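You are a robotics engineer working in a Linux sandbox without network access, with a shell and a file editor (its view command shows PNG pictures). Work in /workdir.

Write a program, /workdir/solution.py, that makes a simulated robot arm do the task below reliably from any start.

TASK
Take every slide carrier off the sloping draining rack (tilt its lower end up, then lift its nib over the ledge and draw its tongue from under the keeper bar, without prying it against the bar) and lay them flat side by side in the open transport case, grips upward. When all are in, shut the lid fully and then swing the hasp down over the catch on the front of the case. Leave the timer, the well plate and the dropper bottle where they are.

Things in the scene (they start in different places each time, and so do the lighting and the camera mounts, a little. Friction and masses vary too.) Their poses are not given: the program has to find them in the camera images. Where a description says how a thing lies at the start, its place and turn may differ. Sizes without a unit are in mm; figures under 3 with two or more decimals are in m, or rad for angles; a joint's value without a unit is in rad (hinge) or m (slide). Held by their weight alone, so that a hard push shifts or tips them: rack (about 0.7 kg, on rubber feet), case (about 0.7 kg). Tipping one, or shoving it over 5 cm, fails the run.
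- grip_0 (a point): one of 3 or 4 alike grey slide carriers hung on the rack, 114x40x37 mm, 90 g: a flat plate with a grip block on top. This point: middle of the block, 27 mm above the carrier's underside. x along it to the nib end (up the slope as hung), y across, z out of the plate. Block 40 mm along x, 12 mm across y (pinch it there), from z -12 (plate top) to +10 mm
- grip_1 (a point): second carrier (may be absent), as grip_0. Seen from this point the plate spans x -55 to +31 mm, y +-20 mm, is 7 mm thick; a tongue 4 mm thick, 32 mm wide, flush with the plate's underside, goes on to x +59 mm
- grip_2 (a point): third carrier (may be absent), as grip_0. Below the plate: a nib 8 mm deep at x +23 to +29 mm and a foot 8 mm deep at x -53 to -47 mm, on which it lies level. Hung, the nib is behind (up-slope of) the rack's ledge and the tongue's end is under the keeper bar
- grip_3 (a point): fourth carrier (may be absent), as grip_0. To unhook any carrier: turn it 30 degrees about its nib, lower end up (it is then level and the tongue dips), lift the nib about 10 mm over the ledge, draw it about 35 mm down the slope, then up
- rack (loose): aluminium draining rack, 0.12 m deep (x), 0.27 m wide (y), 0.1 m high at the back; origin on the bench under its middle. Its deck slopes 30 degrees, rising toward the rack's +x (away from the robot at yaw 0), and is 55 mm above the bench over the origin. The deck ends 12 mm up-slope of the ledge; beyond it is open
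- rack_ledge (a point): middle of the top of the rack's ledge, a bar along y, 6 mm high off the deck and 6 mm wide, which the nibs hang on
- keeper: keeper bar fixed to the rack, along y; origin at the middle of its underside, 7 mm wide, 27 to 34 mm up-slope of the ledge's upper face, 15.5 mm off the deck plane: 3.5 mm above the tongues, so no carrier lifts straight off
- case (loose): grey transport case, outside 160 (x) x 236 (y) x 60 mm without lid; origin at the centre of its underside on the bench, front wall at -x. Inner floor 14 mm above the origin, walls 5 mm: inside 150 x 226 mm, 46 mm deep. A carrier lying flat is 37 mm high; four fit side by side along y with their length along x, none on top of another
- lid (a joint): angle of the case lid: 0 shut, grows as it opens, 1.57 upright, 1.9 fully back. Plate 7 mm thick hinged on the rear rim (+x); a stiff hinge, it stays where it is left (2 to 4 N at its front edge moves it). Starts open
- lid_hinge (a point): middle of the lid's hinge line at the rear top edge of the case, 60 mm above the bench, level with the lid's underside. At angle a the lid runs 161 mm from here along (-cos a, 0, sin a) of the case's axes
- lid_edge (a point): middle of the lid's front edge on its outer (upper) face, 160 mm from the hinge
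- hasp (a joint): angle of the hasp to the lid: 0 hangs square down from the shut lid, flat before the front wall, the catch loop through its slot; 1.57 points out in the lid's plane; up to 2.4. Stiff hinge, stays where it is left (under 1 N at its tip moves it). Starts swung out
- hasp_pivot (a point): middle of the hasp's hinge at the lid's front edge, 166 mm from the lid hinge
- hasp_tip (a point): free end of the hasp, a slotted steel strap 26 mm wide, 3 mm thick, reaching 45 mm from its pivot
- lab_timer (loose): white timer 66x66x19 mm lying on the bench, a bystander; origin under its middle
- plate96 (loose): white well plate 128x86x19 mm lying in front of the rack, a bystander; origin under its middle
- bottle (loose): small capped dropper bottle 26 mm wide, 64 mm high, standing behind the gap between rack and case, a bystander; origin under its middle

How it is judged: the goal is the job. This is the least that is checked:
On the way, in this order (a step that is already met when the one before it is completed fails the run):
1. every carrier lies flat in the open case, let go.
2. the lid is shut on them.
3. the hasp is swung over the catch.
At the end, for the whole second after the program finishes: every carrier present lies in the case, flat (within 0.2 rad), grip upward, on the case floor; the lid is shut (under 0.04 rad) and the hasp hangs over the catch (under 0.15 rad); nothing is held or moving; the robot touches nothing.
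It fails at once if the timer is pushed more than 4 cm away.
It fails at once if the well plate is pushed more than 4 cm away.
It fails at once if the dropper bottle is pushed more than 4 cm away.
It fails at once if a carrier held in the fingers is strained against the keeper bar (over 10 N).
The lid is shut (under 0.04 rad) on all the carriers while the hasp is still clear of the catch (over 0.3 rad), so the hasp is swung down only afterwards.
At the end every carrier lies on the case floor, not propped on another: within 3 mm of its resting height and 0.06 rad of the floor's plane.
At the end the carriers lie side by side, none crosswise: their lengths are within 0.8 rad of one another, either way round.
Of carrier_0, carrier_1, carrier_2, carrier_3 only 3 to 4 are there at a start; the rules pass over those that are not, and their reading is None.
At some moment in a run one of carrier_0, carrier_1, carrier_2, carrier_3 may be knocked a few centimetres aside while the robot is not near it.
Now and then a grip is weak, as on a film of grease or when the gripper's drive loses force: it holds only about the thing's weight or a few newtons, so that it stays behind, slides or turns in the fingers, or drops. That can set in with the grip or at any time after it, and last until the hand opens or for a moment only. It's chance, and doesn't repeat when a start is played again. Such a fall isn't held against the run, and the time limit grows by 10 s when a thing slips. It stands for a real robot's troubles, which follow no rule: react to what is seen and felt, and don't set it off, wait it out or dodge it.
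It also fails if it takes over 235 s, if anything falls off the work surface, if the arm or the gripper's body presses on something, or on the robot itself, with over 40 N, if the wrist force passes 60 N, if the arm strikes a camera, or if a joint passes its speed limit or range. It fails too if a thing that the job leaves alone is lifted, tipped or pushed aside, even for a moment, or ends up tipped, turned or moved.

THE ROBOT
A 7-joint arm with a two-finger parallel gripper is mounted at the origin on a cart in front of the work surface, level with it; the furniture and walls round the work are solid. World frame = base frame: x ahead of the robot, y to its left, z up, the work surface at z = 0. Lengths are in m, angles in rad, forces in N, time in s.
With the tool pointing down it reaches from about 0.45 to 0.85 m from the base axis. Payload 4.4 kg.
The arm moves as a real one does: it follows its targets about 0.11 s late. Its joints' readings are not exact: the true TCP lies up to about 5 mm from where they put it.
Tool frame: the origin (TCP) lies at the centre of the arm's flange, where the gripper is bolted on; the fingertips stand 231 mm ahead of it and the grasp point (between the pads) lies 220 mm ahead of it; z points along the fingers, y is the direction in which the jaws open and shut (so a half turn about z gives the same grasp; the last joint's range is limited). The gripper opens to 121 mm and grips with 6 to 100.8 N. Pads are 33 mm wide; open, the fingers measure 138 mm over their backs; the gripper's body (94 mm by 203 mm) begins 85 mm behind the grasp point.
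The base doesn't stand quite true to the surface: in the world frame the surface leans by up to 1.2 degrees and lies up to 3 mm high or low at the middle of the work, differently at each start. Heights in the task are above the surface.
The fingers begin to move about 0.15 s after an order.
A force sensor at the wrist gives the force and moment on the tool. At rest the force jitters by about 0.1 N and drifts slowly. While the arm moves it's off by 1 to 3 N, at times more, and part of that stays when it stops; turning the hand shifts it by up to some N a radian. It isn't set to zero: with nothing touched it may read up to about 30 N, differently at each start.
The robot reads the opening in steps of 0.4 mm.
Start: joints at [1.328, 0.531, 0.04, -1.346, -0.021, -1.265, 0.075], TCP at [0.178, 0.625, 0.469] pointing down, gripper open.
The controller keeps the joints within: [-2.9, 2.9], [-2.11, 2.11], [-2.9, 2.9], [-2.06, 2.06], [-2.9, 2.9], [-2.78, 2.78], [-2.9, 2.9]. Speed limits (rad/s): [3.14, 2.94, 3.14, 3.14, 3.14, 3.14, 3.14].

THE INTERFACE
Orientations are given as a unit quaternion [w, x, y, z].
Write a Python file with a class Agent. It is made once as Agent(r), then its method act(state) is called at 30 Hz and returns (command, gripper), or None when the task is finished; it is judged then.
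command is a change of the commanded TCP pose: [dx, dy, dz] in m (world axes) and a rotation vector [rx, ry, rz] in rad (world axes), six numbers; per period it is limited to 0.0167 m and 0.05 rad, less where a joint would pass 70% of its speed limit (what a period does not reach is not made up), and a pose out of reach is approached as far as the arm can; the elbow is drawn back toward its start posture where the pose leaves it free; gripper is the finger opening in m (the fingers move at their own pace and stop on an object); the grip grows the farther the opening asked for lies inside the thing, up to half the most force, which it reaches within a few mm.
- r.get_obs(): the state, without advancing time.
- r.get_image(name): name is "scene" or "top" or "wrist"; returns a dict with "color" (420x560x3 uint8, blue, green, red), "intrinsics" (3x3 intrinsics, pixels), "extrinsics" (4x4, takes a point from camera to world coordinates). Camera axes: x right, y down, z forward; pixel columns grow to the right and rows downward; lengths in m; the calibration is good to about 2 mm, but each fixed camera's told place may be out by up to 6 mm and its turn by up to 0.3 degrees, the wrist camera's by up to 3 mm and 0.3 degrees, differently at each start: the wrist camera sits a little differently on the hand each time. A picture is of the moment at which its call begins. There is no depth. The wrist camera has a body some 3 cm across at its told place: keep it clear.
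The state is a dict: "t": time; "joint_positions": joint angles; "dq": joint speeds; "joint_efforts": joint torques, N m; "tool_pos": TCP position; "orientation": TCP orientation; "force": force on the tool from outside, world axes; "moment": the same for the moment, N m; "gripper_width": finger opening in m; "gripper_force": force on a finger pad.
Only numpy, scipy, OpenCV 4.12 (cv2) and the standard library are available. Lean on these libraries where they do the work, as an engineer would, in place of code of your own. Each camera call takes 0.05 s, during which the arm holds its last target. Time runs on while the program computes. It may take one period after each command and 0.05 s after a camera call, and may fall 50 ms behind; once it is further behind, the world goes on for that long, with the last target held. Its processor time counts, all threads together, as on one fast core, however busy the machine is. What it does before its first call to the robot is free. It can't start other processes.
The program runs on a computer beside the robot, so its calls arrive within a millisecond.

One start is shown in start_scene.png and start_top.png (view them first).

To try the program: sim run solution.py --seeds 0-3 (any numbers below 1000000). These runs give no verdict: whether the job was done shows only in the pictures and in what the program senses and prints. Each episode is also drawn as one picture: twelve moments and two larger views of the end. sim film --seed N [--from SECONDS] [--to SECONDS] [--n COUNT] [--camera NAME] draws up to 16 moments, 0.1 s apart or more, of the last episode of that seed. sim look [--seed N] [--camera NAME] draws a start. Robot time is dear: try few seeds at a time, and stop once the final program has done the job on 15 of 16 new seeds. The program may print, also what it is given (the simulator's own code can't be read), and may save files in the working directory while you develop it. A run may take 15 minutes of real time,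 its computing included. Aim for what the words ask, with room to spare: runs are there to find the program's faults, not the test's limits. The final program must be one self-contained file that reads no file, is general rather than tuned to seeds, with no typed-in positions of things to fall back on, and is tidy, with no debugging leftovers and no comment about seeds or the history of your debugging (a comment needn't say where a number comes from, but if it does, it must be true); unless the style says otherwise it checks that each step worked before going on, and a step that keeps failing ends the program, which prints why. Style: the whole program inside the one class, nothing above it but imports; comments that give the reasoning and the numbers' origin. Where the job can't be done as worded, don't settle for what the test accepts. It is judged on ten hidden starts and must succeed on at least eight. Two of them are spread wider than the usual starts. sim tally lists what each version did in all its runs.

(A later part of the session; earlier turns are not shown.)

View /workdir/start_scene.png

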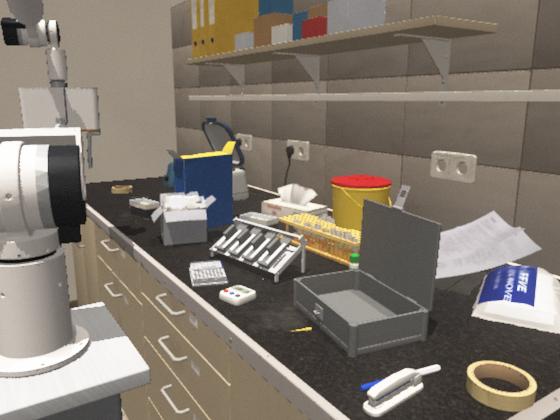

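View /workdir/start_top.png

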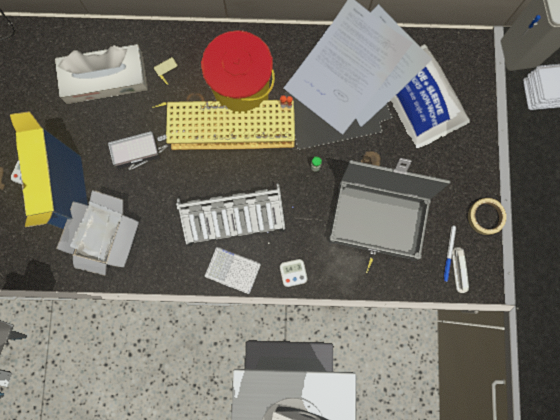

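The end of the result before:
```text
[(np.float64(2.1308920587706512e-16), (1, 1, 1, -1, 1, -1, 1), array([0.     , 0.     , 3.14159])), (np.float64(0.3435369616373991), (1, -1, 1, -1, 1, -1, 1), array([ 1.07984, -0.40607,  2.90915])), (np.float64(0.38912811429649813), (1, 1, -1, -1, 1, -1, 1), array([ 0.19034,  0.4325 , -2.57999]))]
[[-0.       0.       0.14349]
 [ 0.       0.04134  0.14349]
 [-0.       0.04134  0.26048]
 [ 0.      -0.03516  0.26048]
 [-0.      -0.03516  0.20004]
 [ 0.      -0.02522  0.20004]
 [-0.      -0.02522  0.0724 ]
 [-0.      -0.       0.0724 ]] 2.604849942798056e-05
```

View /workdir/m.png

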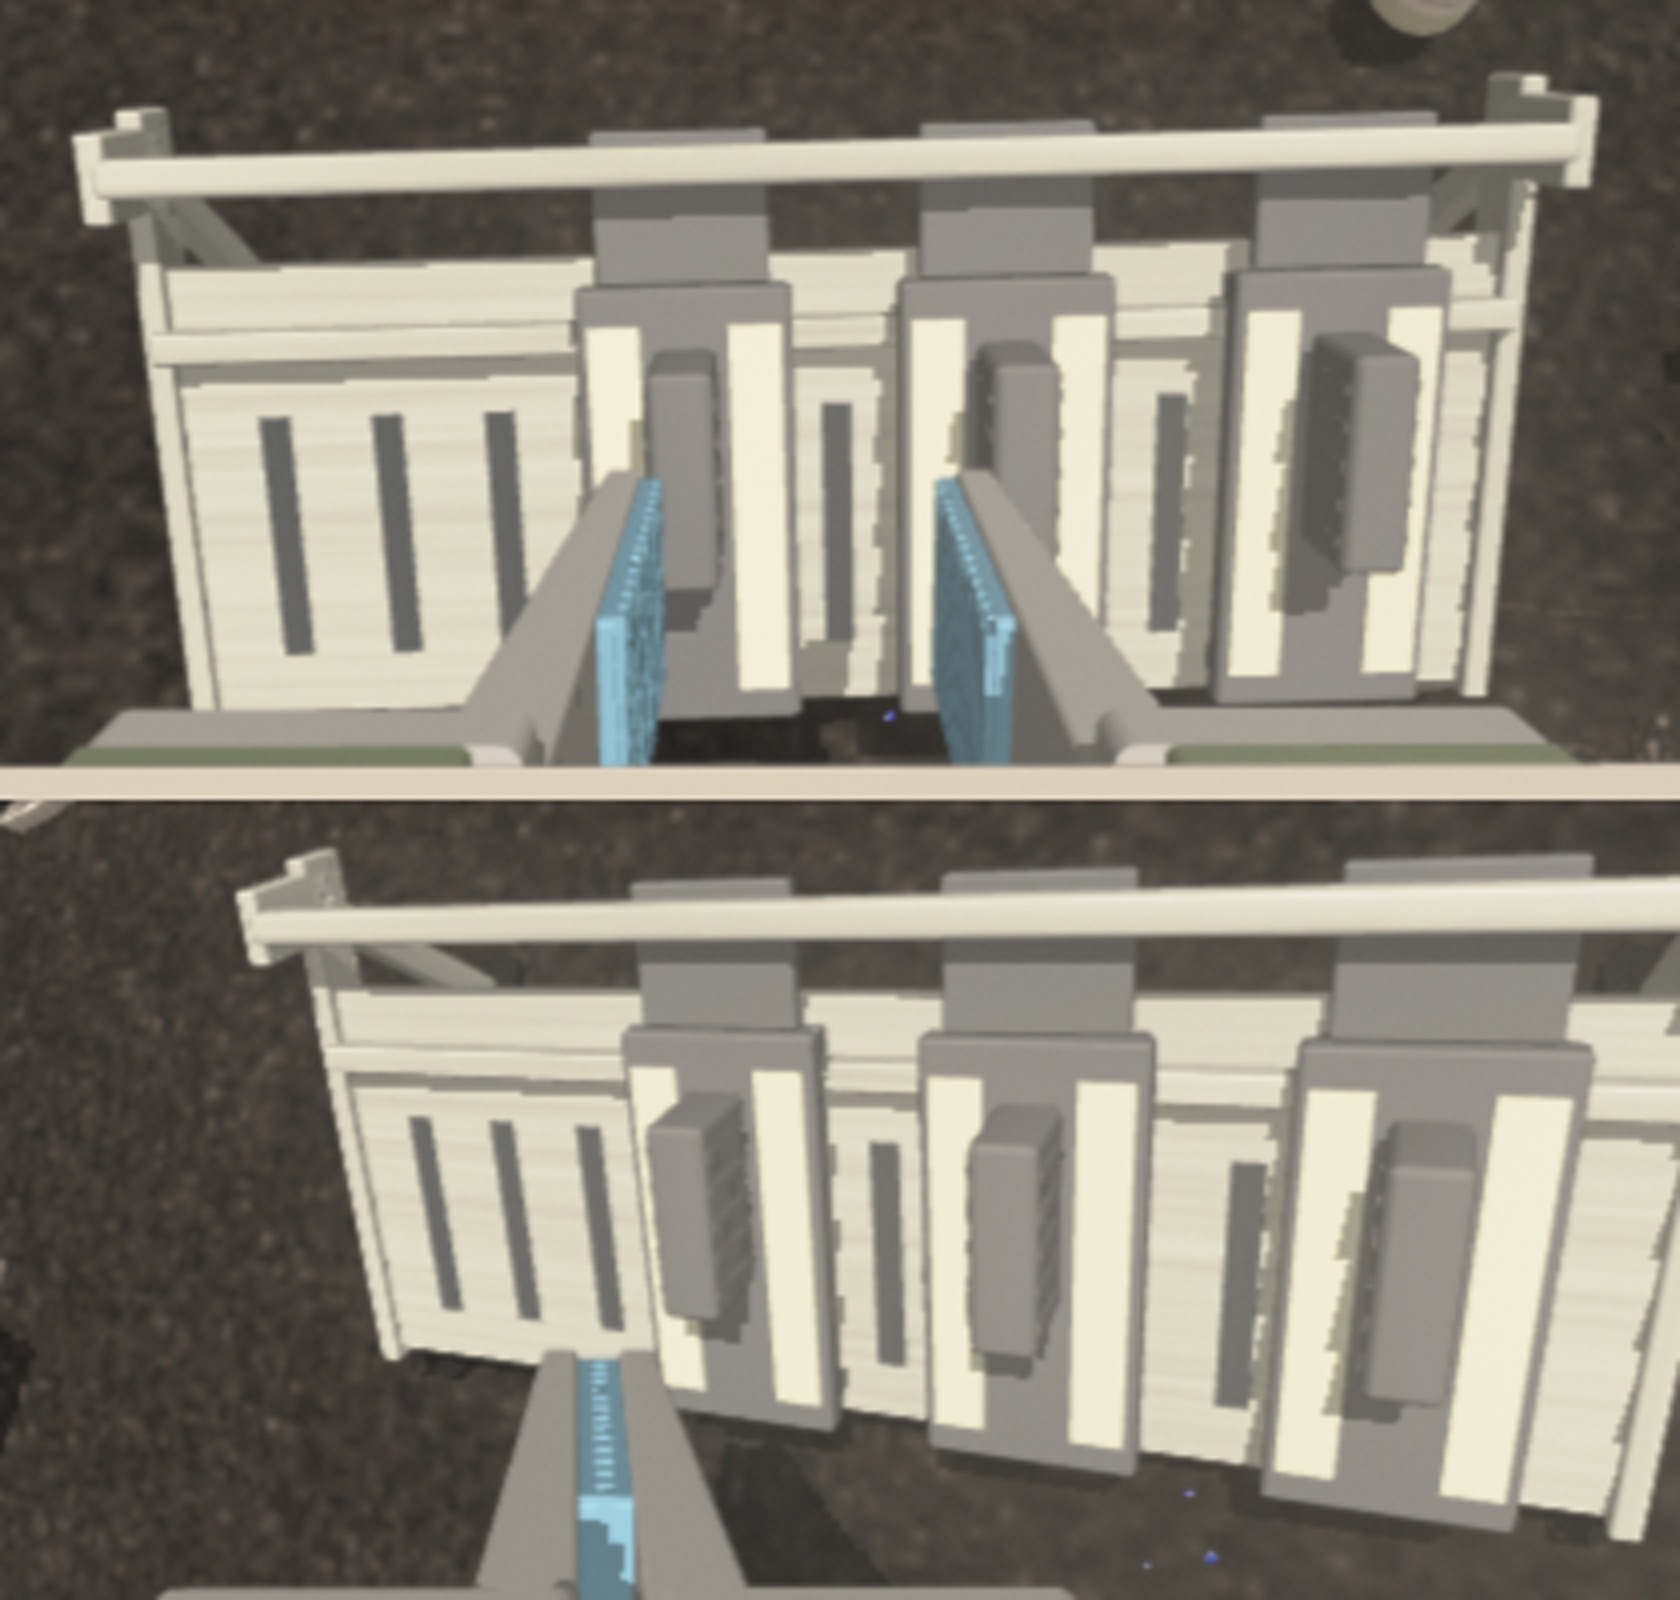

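```bash
cd /workdir; python3 -c "
import cv2, numpy as np
a=cv2.imread('d/p13.png')[0:300,110:530];b=cv2.imread('d/p10.png')[0:100,110:530]
cv2.imwrite('m.png',cv2.resize(np.vstack([a,b]),None,fx=4,fy=4,interpolation=cv2.INTER_CUBIC))
a=cv2.imread('d/p3.png')[215:315,100:200];b=cv2.imread('d/p3.png')[215:315,380:480];c=cv2.imread('d/p12.png')[260:360,270:370];d=cv2.imread('d/p1.png')[250:350,270:370]
cv2.imwrite('m2.png',cv2.resize(np.vstack([np.hstack([a,b]),np.hstack([c,d])]),None,fx=7,fy=7,interpolation=cv2.INTER_CUBIC))
"
```

View /workdir/m.png

View /workdir/m2.png

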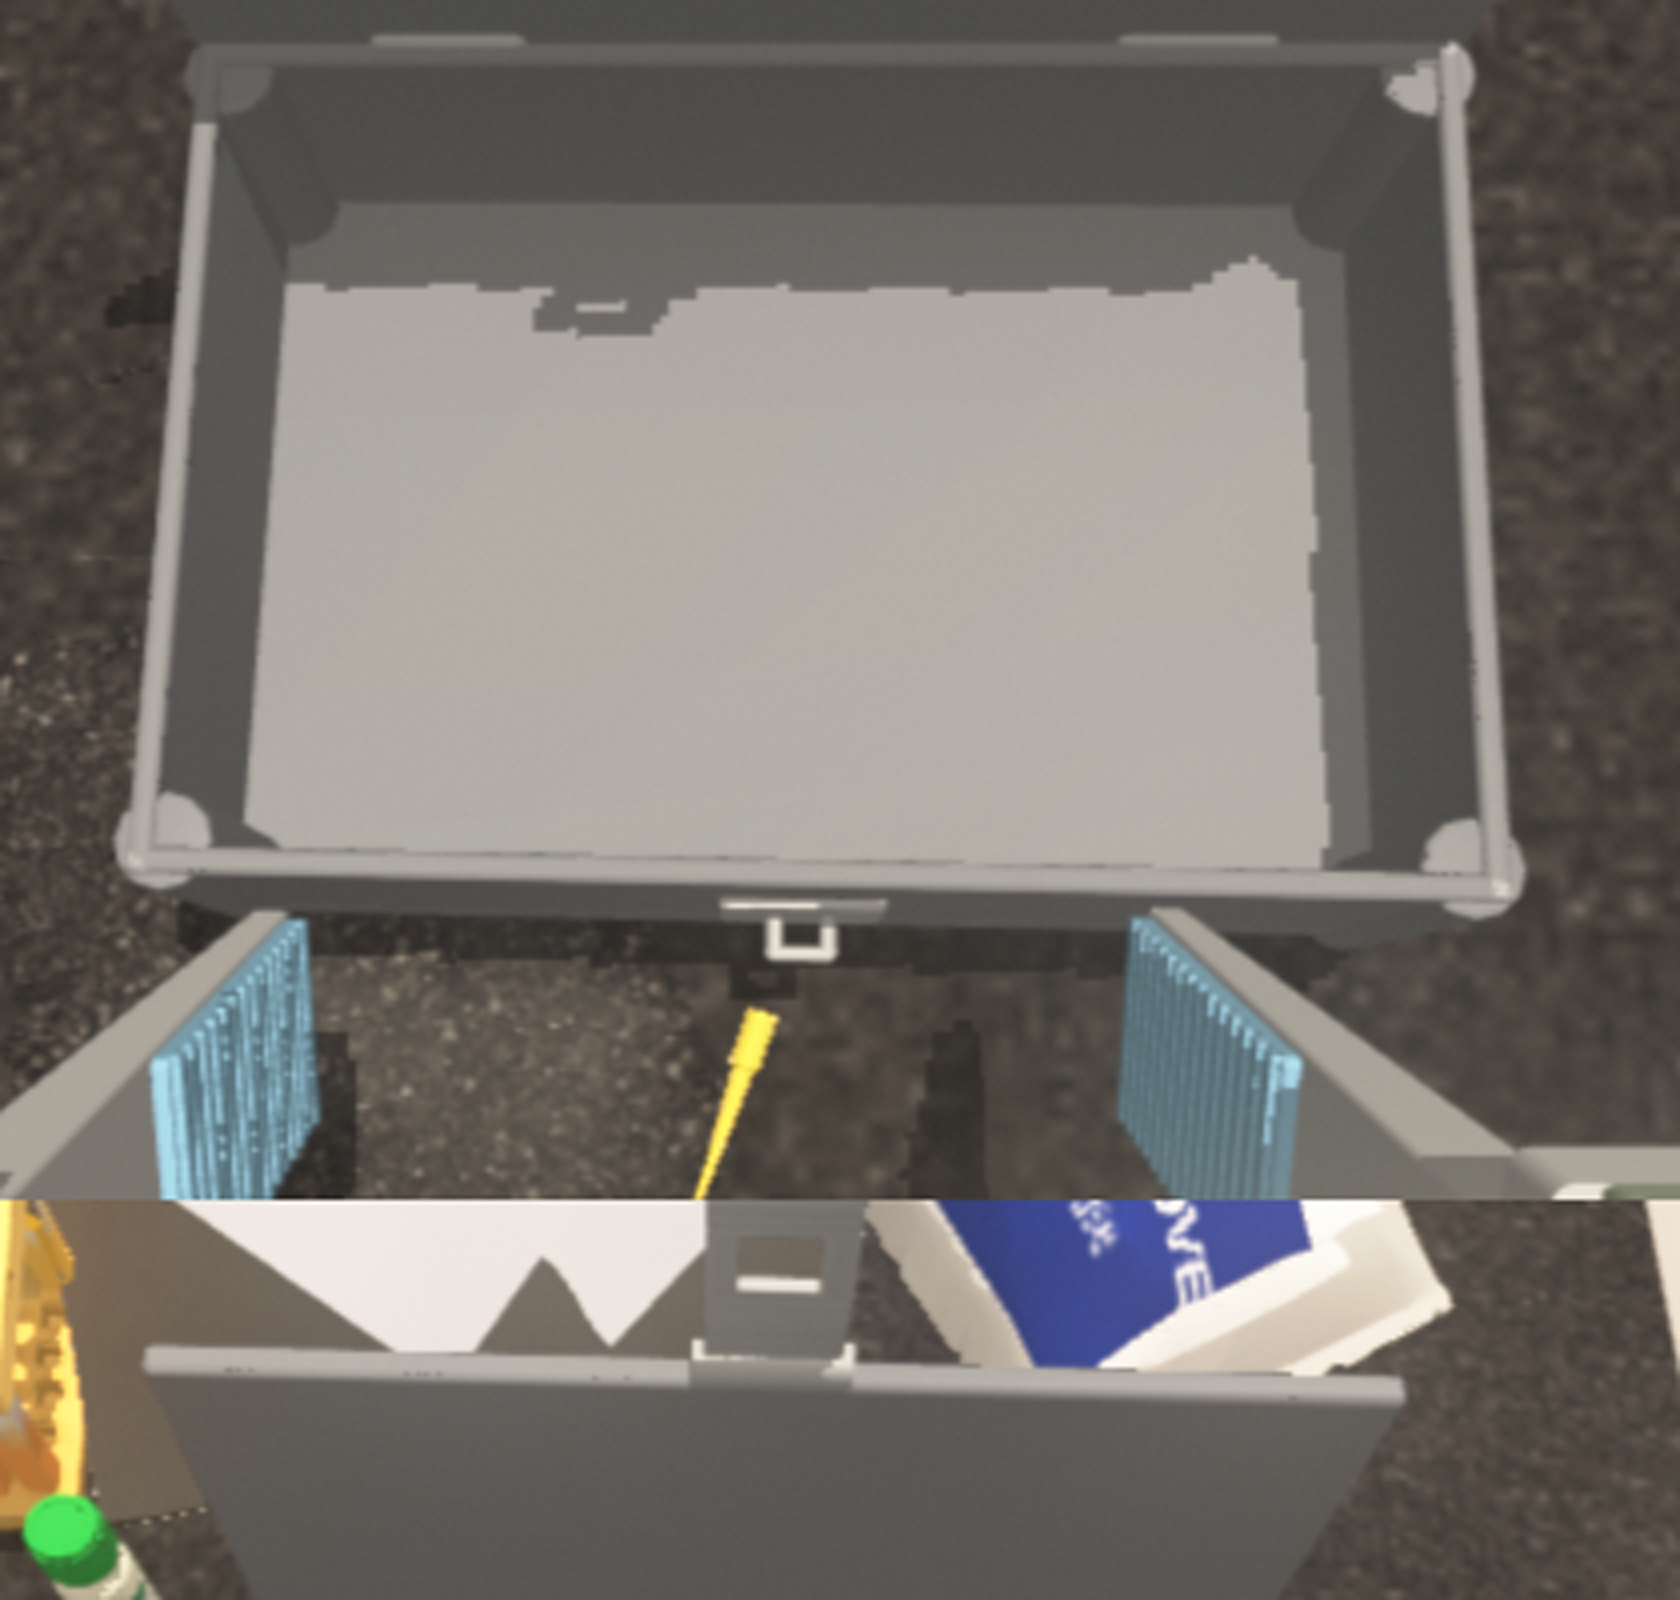

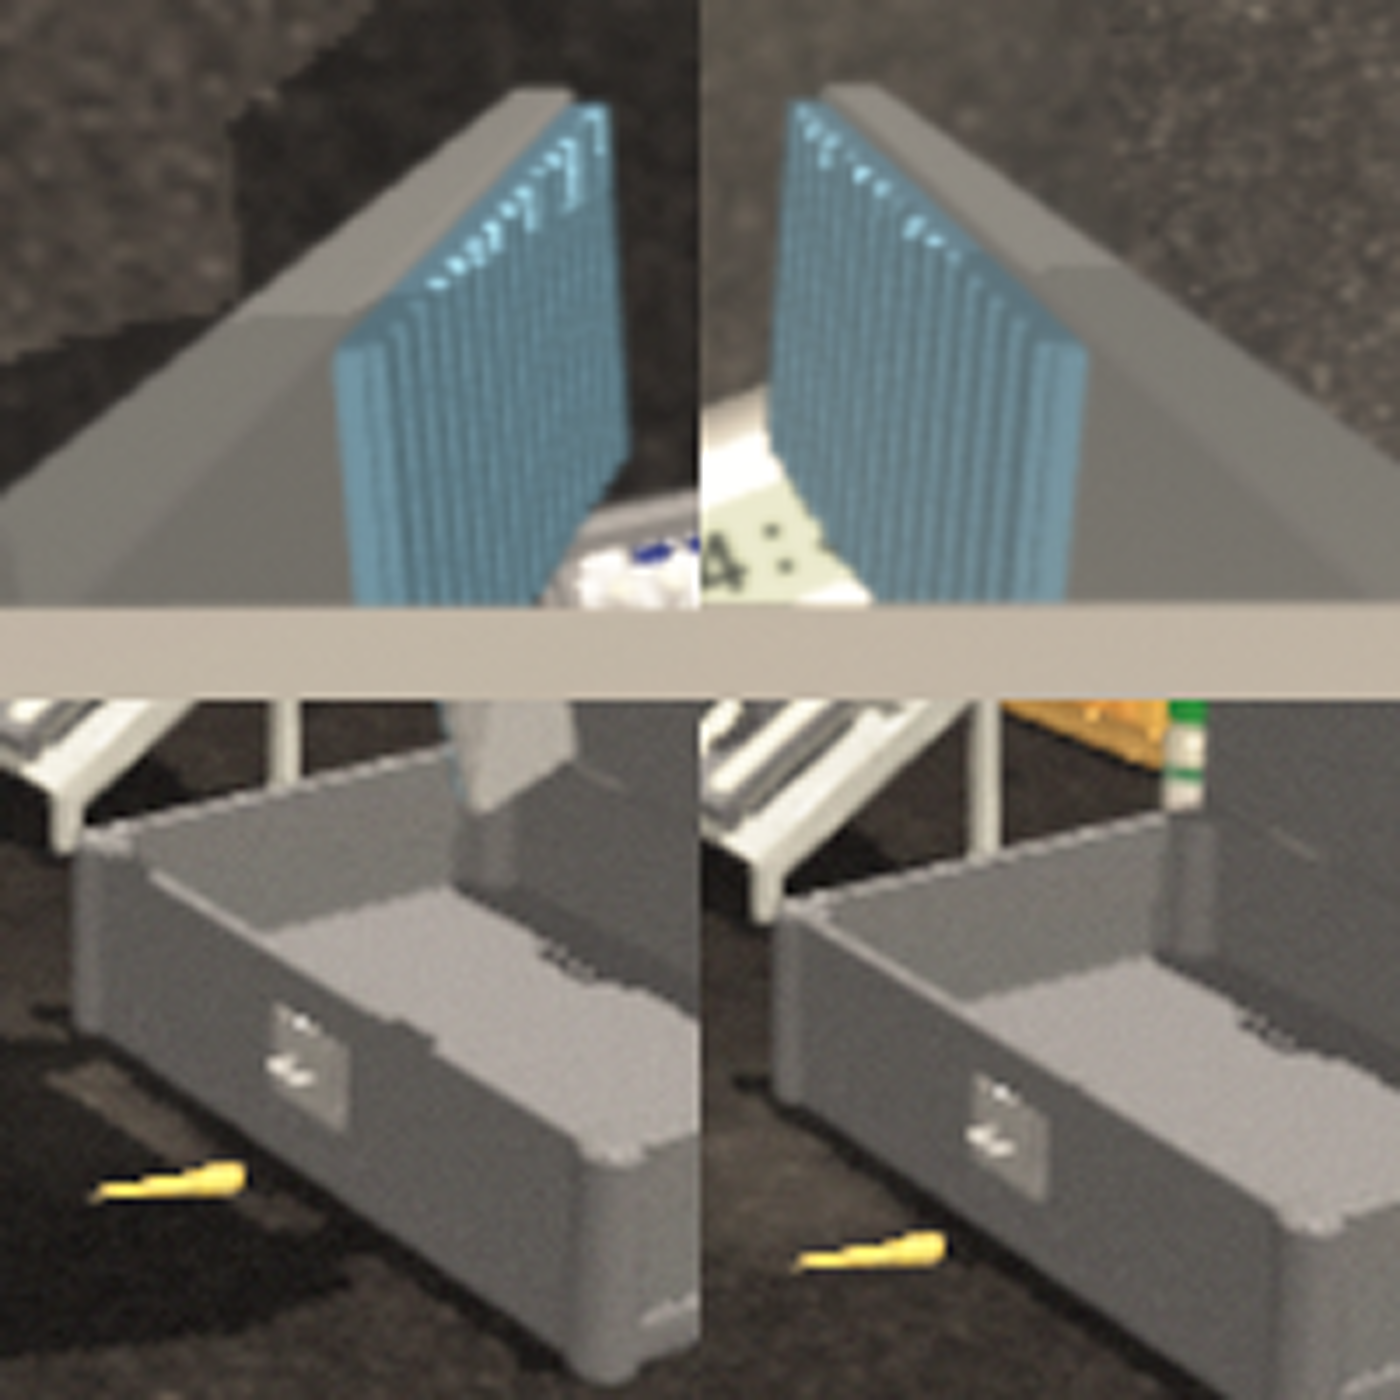

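```bash
cd /workdir; cat > probe2.py <<'E'
import numpy as np, cv2, pickle
from scipy.spatial.transform import Rotation as R
np.set_printoptions(precision=4,suppress=True,linewidth=150)
def ori(yaw,tilt,roll=0):
    return R.from_euler('z',yaw)*R.from_euler('y',-tilt)*R.from_euler('x',roll)*R.from_euler('x',np.pi)
class Agent:
    def __init__(s,r):
        s.r=r; s.g=s.run(); s.w=0.121; s.log=[]; s.ims=[]
    def act(s,st):
        s.st=st; s.log.append(st)
        c=next(s.g,None)
        if c is None:
            name='d/s2_%d.pkl'%int(abs(s.ims[0][1]['extrinsics'][0,3])*1e6); print(name)
            pickle.dump((s.log,s.ims),open(name,'wb')); return None
        return c,s.w
    def move(s,tip,Rt,v=0.3):
        z=np.array([0,0,.22]); p0=s.p+s.R.apply(z); R0=s.R
        rv=(Rt*R0.inv()).as_rotvec()
        n=int(30*max(1.5*np.linalg.norm(tip-p0)/v,1.5*np.linalg.norm(rv)/0.9,0.3))
        for i in range(1,n+1):
            u=i/n;u=u*u*(3-2*u)
            Rn=R.from_rotvec(rv*u)*R0; p=p0+(tip-p0)*u-Rn.apply(z)
            yield np.r_[p-s.p,(Rn*s.R.inv()).as_rotvec()]
            s.p=p;s.R=Rn
        for i in range(12): yield np.zeros(6)
    def snap(s,n='wrist'):
        st=s.r.get_obs(); im=s.r.get_image(n); s.ims.append((n,im,st))
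    def run(s):
        q=s.st['orientation']; s.R=R.from_quat([*q[1:],q[0]]); s.p=s.st['tool_pos'].copy()
        s.snap('top'); s.snap('scene'); s.snap()
        A=np.array
        yield from s.move(A([.48,.33,.28]),ori(0.4,0)); s.snap()
        yield from s.move(A([.52,.15,.22]),ori(0,0.2)); s.snap()
        s.w=0.06
        yield from s.move(A([.51,.2,.15]),ori(0,.1)); s.snap()
        s.w=0.03
        yield from s.move(A([.52,.09,.15]),ori(0,.1)); s.snap()
        s.w=0.121
        yield from s.move(A([.48,-.1,.28]),ori(0,0.1)); s.snap()
        yield from s.move(A([.54,-.21,.36]),ori(0,0.35)); s.snap()
        yield from s.move(A([.48,-.24,.2]),ori(0,0.15)); s.snap()
        print(s.st['tool_pos']-s.p)
E
sim run probe2.py --seeds 0-7 | grep -v drawn
```

```text
seed 0: ran (11.37 s)
  peaks (forces smoothed over 0.04 s; joint_speed as a share of its limit): {'wrist_N': 3.46, 'joint_speed': 0.22}
  printed:
    [0.0002 0.0001 0.0006]
    d/s2_356064.pkl
seed 1: ran (11.37 s)
  peaks (forces smoothed over 0.04 s; joint_speed as a share of its limit): {'wrist_N': 3.45, 'joint_speed': 0.22}
  printed:
    [0.0003 0.0003 0.0009]
    d/s2_379639.pkl
seed 2: ran (11.37 s)
  peaks (forces smoothed over 0.04 s; joint_speed as a share of its limit): {'wrist_N': 3.5, 'joint_speed': 0.22}
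  printed:
    [0.0002 0.0002 0.0013]
    d/s2_336341.pkl
seed 3: ran (11.37 s)
  peaks (forces smoothed over 0.04 s; joint_speed as a share of its limit): {'wrist_N': 3.46, 'joint_speed': 0.22}
  printed:
    [0.0002 0.0001 0.0006]
    d/s2_327326.pkl
seed 4: ran (11.37 s)
  peaks (forces smoothed over 0.04 s; joint_speed as a share of its limit): {'wrist_N': 3.49, 'joint_speed': 0.22}
  printed:
    [0.0002 0.0002 0.0013]
    d/s2_374733.pkl
seed 5: ran (11.37 s)
  peaks (forces smoothed over 0.04 s; joint_speed as a share of its limit): {'wrist_N': 3.49, 'joint_speed': 0.22}
  printed:
    [0.0003 0.0003 0.0009]
    d/s2_332495.pkl
seed 6: ran (11.37 s)
  peaks (forces smoothed over 0.04 s; joint_speed as a share of its limit): {'wrist_N': 3.46, 'joint_speed': 0.22}
  printed:
    [0.0002 0.     0.0011]
    d/s2_361054.pkl
seed 7: ran (11.37 s)
  peaks (forces smoothed over 0.04 s; joint_speed as a share of its limit): {'wrist_N': 3.45, 'joint_speed': 0.22}
  printed:
    [0.0002 0.     0.0011]
    d/s2_342938.pkl
8 run
```

```bash
cd /workdir; i=0; for n in 356064 379639 336341 327326 374733 332495 361054 342938; do mv d/s2_$n.pkl d/sv$i.pkl; i=$((i+1)); done; python3 -c "
import cv2, numpy as np, pickle
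D=[pickle.load(open(f'd/sv{i}.pkl','rb'))[1] for i in range(8)]
cv2.imwrite('m.png',np.vstack([np.hstack([D[i][k][1]['color'][:305] for k in (4,8,9)]) for i in (0,2,3,4,5,6,7)]))
cv2.imwrite('m2.png',cv2.resize(np.vstack([np.hstack([D[i][1][1]['color'][160:380,270:490] for i in r]) for r in ((0,1,2,3),(4,5,6,7))]),None,fx=2,fy=2,interpolation=cv2.INTER_CUBIC))
"
```

View /workdir/m.png

View /workdir/m2.png

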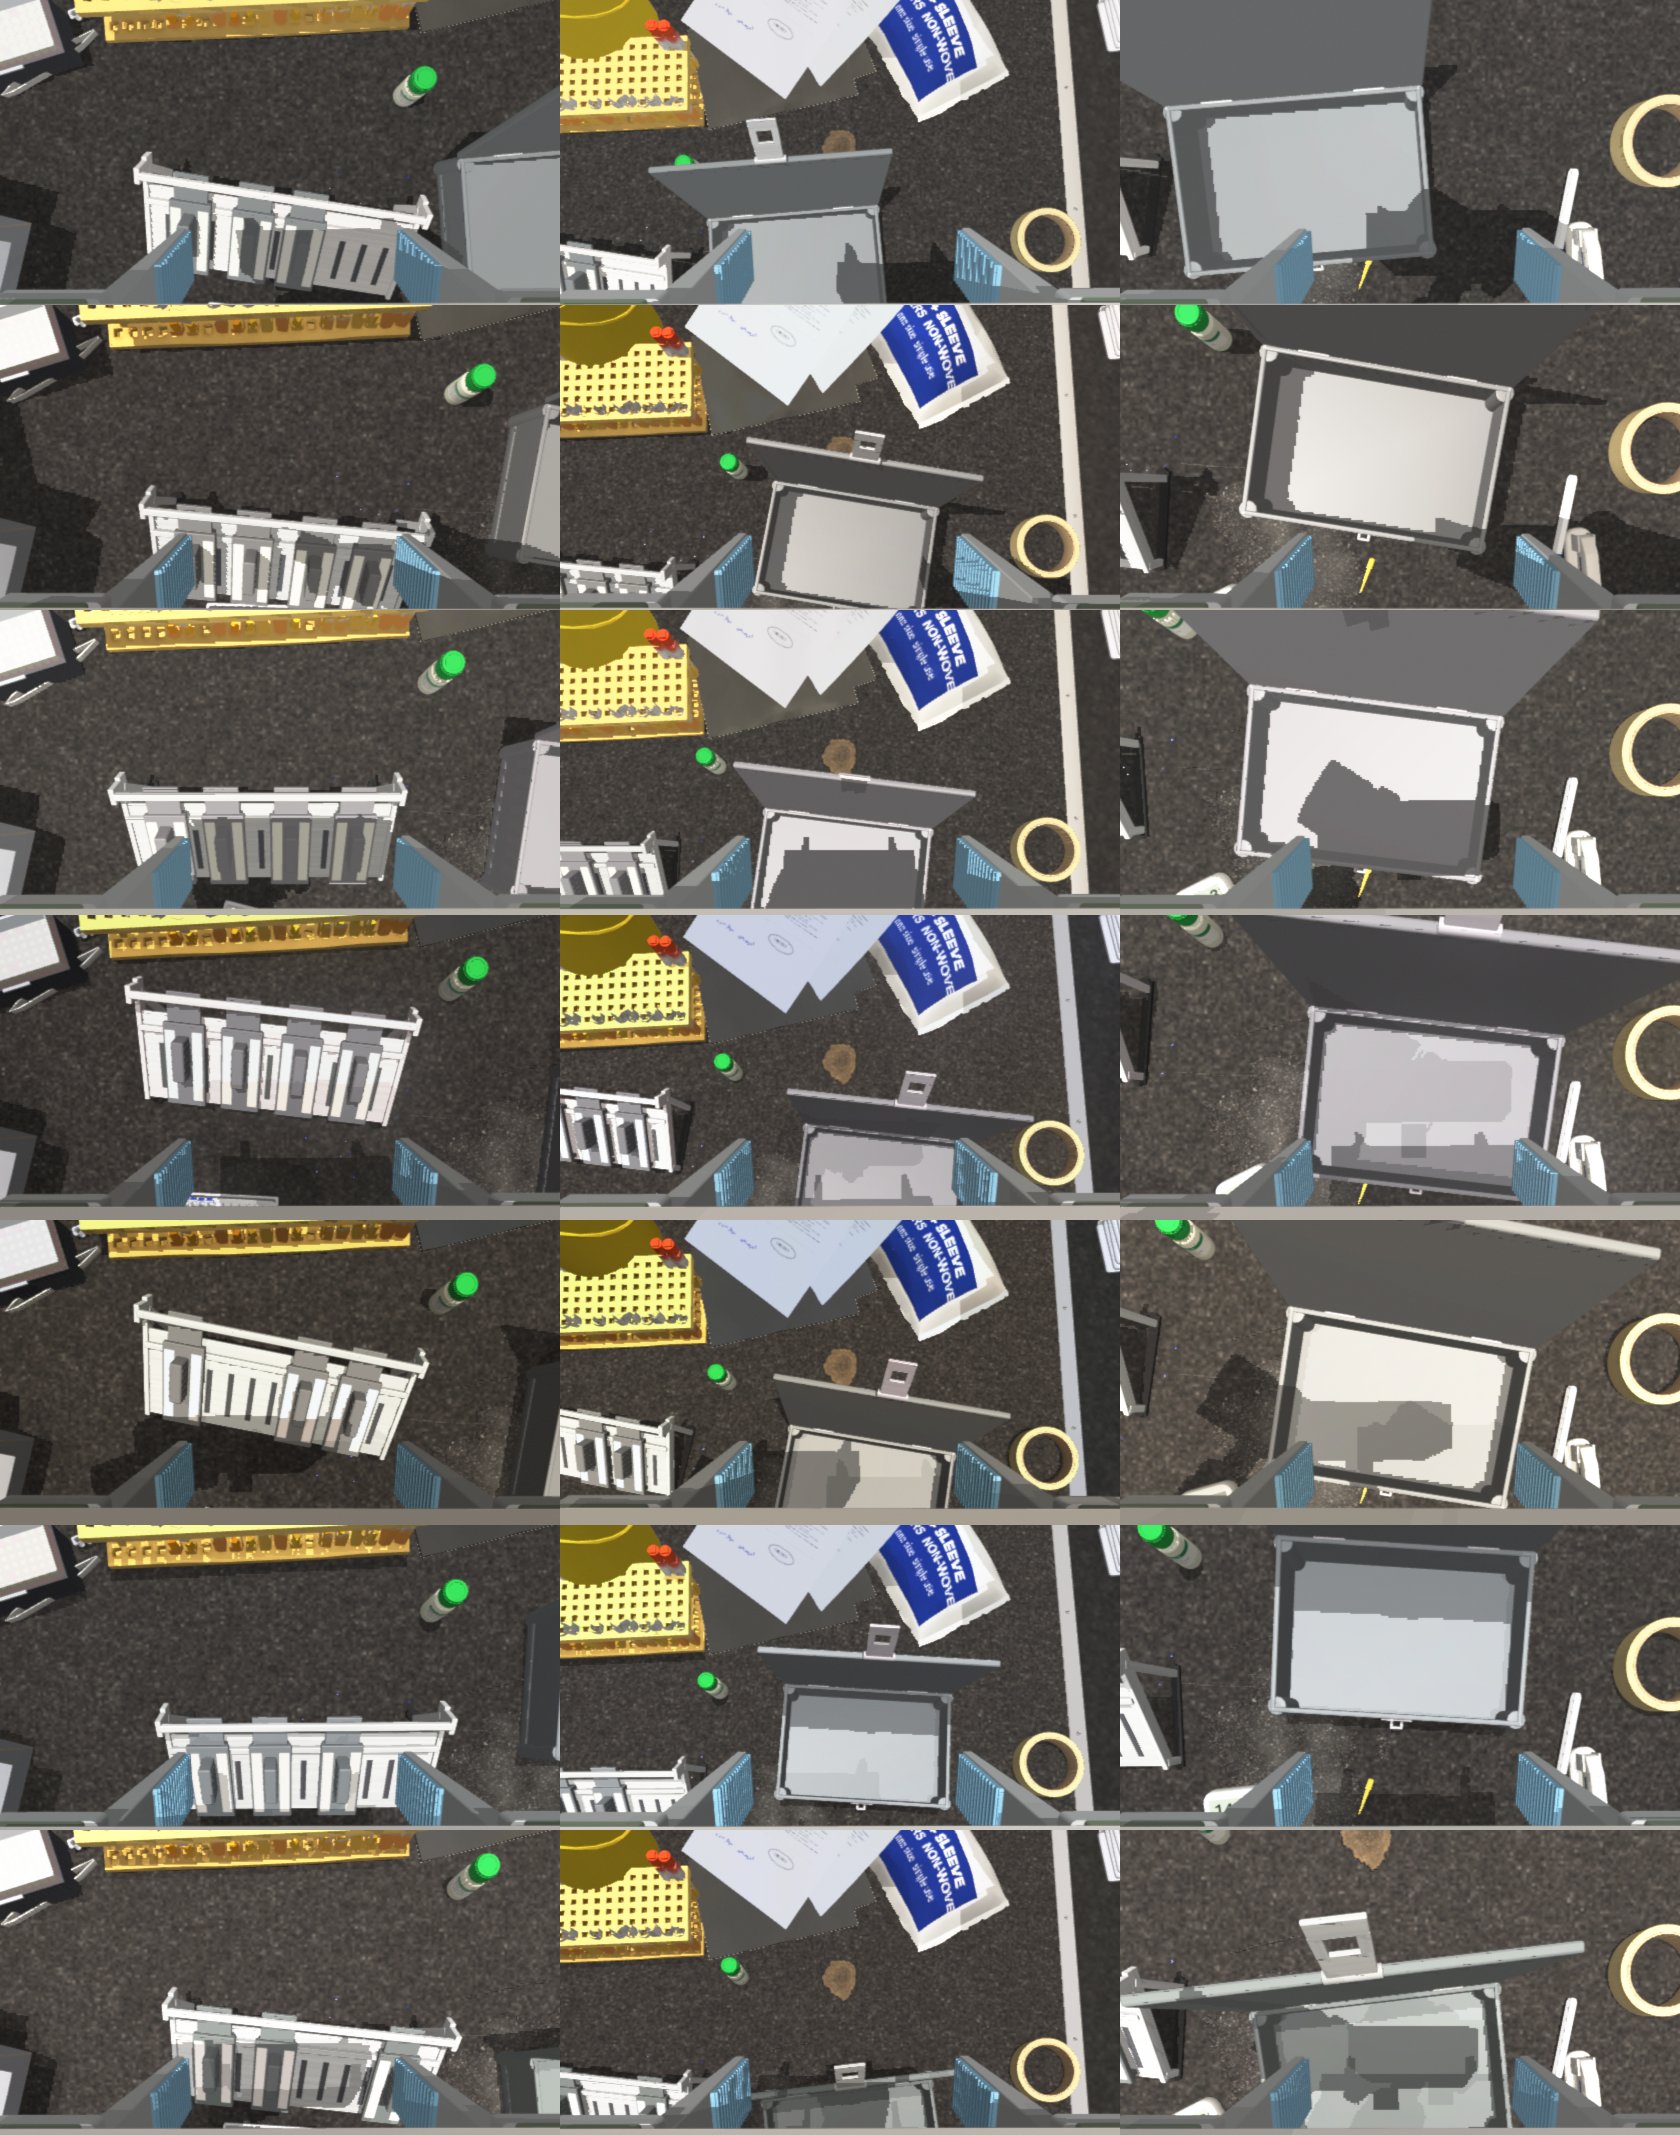

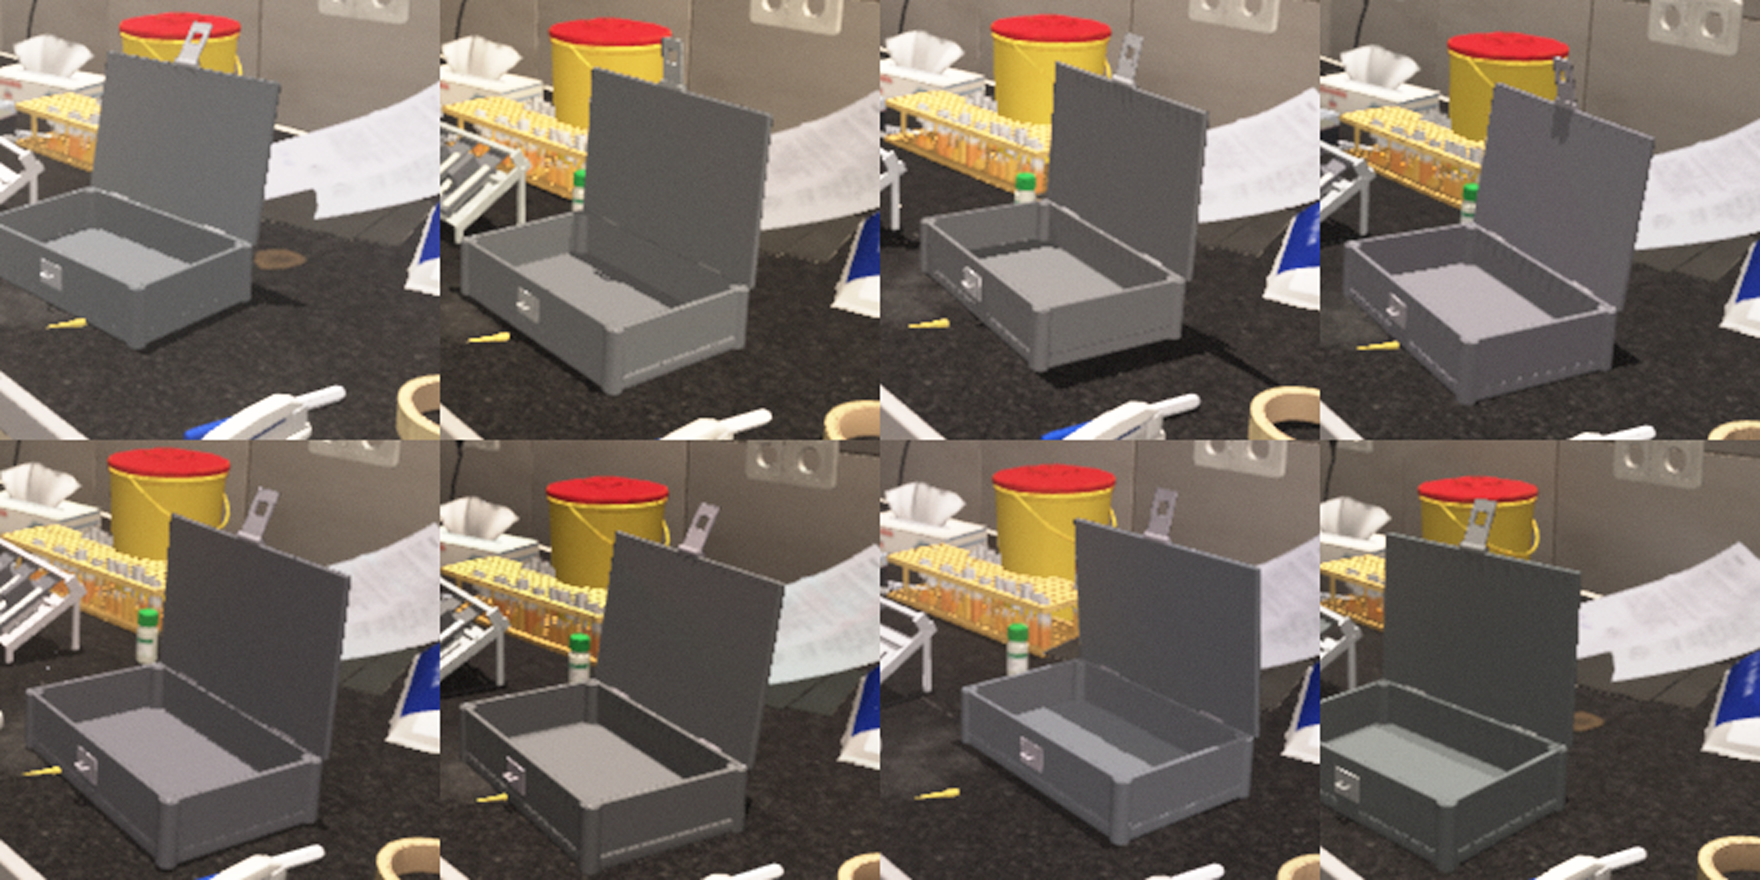

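```bash
cd /workdir; cat > scratch.py <<'E'
import numpy as np, cv2, pickle
from scipy.spatial.transform import Rotation as R
from scipy.optimize import least_squares
np.set_printoptions(precision=4,suppress=True,linewidth=170)
def pose(p=(0,0,0),r=(0,0,0)):
    T=np.eye(4);T[:3,:3]=R.from_rotvec(r).as_matrix();T[:3,3]=p;return T
def tool(st):
    q=st['orientation'];T=np.eye(4);T[:3,:3]=R.from_quat([*q[1:],q[0]]).as_matrix();T[:3,3]=st['tool_pos'];return T
def app(T,P): return np.asarray(P)@T[:3,:3].T+T[:3,3]
def proj(K,Tc,P):
    c=app(np.linalg.inv(Tc),P); return (c@K.T)[...,:2]/c[...,2:]
def seg(a,b,n,side):
    a=np.array(a,float);b=np.array(b,float)
    u=(np.arange(n)+.5)/n
    return np.c_[a+u[:,None]*(b-a),np.tile((b-a)/np.linalg.norm(b-a),(n,1)),np.tile(side,(n,1))]
def match(img,K,Tc,M,rad,thr=3):
    P=M[:,:3];u=proj(K,Tc,P);t=proj(K,Tc,P+1e-3*M[:,3:6])-u;t/=np.linalg.norm(t,axis=1)[:,None]
    n=np.c_[-t[:,1],t[:,0]];s=np.sign(((proj(K,Tc,P+1e-3*M[:,6:9])-u)*n).sum(1));n*=s[:,None]
    d=np.arange(-rad-1,rad+1.01,.25)
    g=0
    for k in (-1,0,1):
        X=(u+k*t)[:,None]+d[None,:,None]*n[:,None]
        g=g+cv2.remap(img,X[...,0].astype('f4'),X[...,1].astype('f4'),cv2.INTER_CUBIC)/3
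    G=g[:,6:]-g[:,:-6];d=d[3:-3]
    i=np.argmax((G*np.exp(-.5*(d/rad)**2))[:,1:-1],1)+1;r=np.arange(len(i))
    for _ in range(3):
        i=np.clip(i+(G[r,i+1]>G[r,i])-(G[r,i-1]>G[r,i]),1,len(d)-2)
    a,b,c=G[r,i-1],G[r,i],G[r,i+1]
    o=d[i]+.25*np.clip(.5*(a-c)/np.minimum(a-2*b+c,-1e-6),-1,1)
    return u+o[:,None]*n,n,(b>thr)&(u[:,1]<294)&(u[:,1]>3)&(u[:,0]>3)&(u[:,0]<556)
def draw(im,U,f=4,col=(0,0,255)):
    for u in U: cv2.circle(im,tuple(int(round(v)) for v in (u+.5)*f-.5),1,col,-1)
E
cat > fitpad.py <<'E'
from scratch import *
D=[pickle.load(open(f'd/sv{i}.pkl','rb'))[1] for i in range(8)]
def model(w,d):
    tip,back,xf,xr,th,off=d;M=[]
    for s in (1,-1):
        y=s*(w/2+off);y2=y+s*th
        M+=[seg((xr+.003,y,tip),(xf-.003,y,tip),12,(0,s,0)),seg((xf,y2,back+.003),(xf,y2,tip-.003),12,(-1,0,0)),
            seg((xr,y,tip-.002),(xr,y,tip-.02),6,(1,0,0)),seg((xf-.002,y2,back),(0,y2,back),8,(0,-s,0))]
    return np.vstack(M)
V=[]
for i,ims in enumerate(D):
    for k in (3,4,5,6,7,8):
        n,im,st=ims[k];c=im['color'].astype('f4');b=(c[...,0]-c[...,2])
        V.append((i,b,im['intrinsics'],np.linalg.inv(tool(st))@im['extrinsics'],st['gripper_width'],im['color']))
    print(V[-1][3][:3,3],R.from_matrix(V[-1][3][:3,:3]).as_rotvec(),V[-1][2][[0,0,1],[0,2,2]],[round(v[4],4) for v in V[-6:]])
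x=np.r_[.230,.185,.0165,-.0165,.0025,0,np.zeros(48)]
def cam(x,v): e=x[6+6*v[0]:12+6*v[0]];return v[3]@pose(e[:3],e[3:])
for rad in (8,6,4,2,2):
    Ms=[match(v[1],v[2],cam(x,v),model(v[4],x[:6]),rad,8) for v in V]
    def res(x):
        return np.concatenate([(((proj(v[2],cam(x,v),model(v[4],x[:6])[:,:3])-m[0])*m[1]).sum(1))[m[2]] for v,m in zip(V,Ms)]+[(x[6:].reshape(8,6)/([.0015]*3+[.003]*3)).ravel()*.5])
    r=least_squares(res,x,loss='soft_l1',f_scale=.4,x_scale=1e-3,max_nfev=8);x=r.x
    print(x[:6]*1e3,np.median(abs(r.fun)))
print(x[6:].reshape(8,6)*1e3)
o=[]
for v in (V[0],V[2],V[9],V[34]):
    im=cv2.resize(v[5],None,fx=4,fy=4,interpolation=cv2.INTER_CUBIC);draw(im,proj(v[2],cam(x,v),model(v[4],x[:6])[:,:3]));o.append(im[860:1240,500:1900])
cv2.imwrite('m.png',np.vstack(o))
E
python3 fitpad.py
```

View /workdir/m.png

```text
[ 0.076  -0.0057  0.0209] [-0.1811 -0.1825  1.5636] [370.8298 283.8081 209.4016] [0.121, 0.121, 0.0601, 0.0299, 0.121, 0.121]
[ 0.076  -0.0057  0.0209] [-0.1811 -0.1825  1.5636] [370.8298 283.8081 209.4016] [0.121, 0.121, 0.0601, 0.0299, 0.121, 0.121]
[ 0.076  -0.0057  0.0209] [-0.1811 -0.1825  1.5636] [370.8298 283.8081 209.4016] [0.121, 0.121, 0.0601, 0.0299, 0.121, 0.121]
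[ 0.076  -0.0057  0.0209] [-0.1811 -0.1825  1.5636] [370.8298 283.8081 209.4016] [0.121, 0.121, 0.0601, 0.0299, 0.121, 0.121]
[ 0.076  -0.0057  0.0209] [-0.1811 -0.1825  1.5636] [370.8298 283.8081 209.4016] [0.121, 0.121, 0.0601, 0.0299, 0.121, 0.121]
[ 0.076  -0.0057  0.0209] [-0.1811 -0.1825  1.5636] [370.8298 283.8081 209.4016] [0.121, 0.121, 0.0601, 0.0299, 0.121, 0.121]
[ 0.076  -0.0057  0.0209] [-0.1811 -0.1825  1.5636] [370.8298 283.8081 209.4016] [0.121, 0.121, 0.0601, 0.0299, 0.121, 0.121]
[ 0.076  -0.0057  0.0209] [-0.1811 -0.1825  1.5636] [370.8298 283.8081 209.4016] [0.121, 0.121, 0.0601, 0.0299, 0.121, 0.121]
[230.3325 183.6402  15.235  -15.3042   3.6249  -0.0964] 0.3946693816923793
[230.844  176.209   15.7749 -15.219    3.086   -0.2617] 0.17675665664171622
[230.6052 175.1289  15.8624 -15.2362   3.0314  -0.2354] 0.12152170182735579
[229.6151 174.1716  15.985  -15.0894   3.0423  -0.2436] 0.11527699039287007
[229.6137 174.1699  15.9903 -15.0845   3.042   -0.2438] 0.11673372499058814
[[-1.0524 -1.2538  0.1921  1.3444  5.0841  1.8723]
 [ 2.4913 -0.6291 -0.0691  2.0505  1.4143  1.6794]
 [ 0.143  -1.8178 -0.9737 -0.4441 -0.4601 -3.1701]
 [ 0.0399  0.3315  0.9678  1.4376  3.3954  1.1333]
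 [ 0.5584  1.5901 -2.0965  0.9461  0.6095  1.7386]
 [-0.2652  2.7499 -0.7004  0.4052  0.4875 -2.7541]
 [-0.4728 -0.1749  2.1315  1.6592  1.4922  1.0402]
 [ 1.8397  0.2259  0.5249  1.8943 -1.6907  3.1683]]
```

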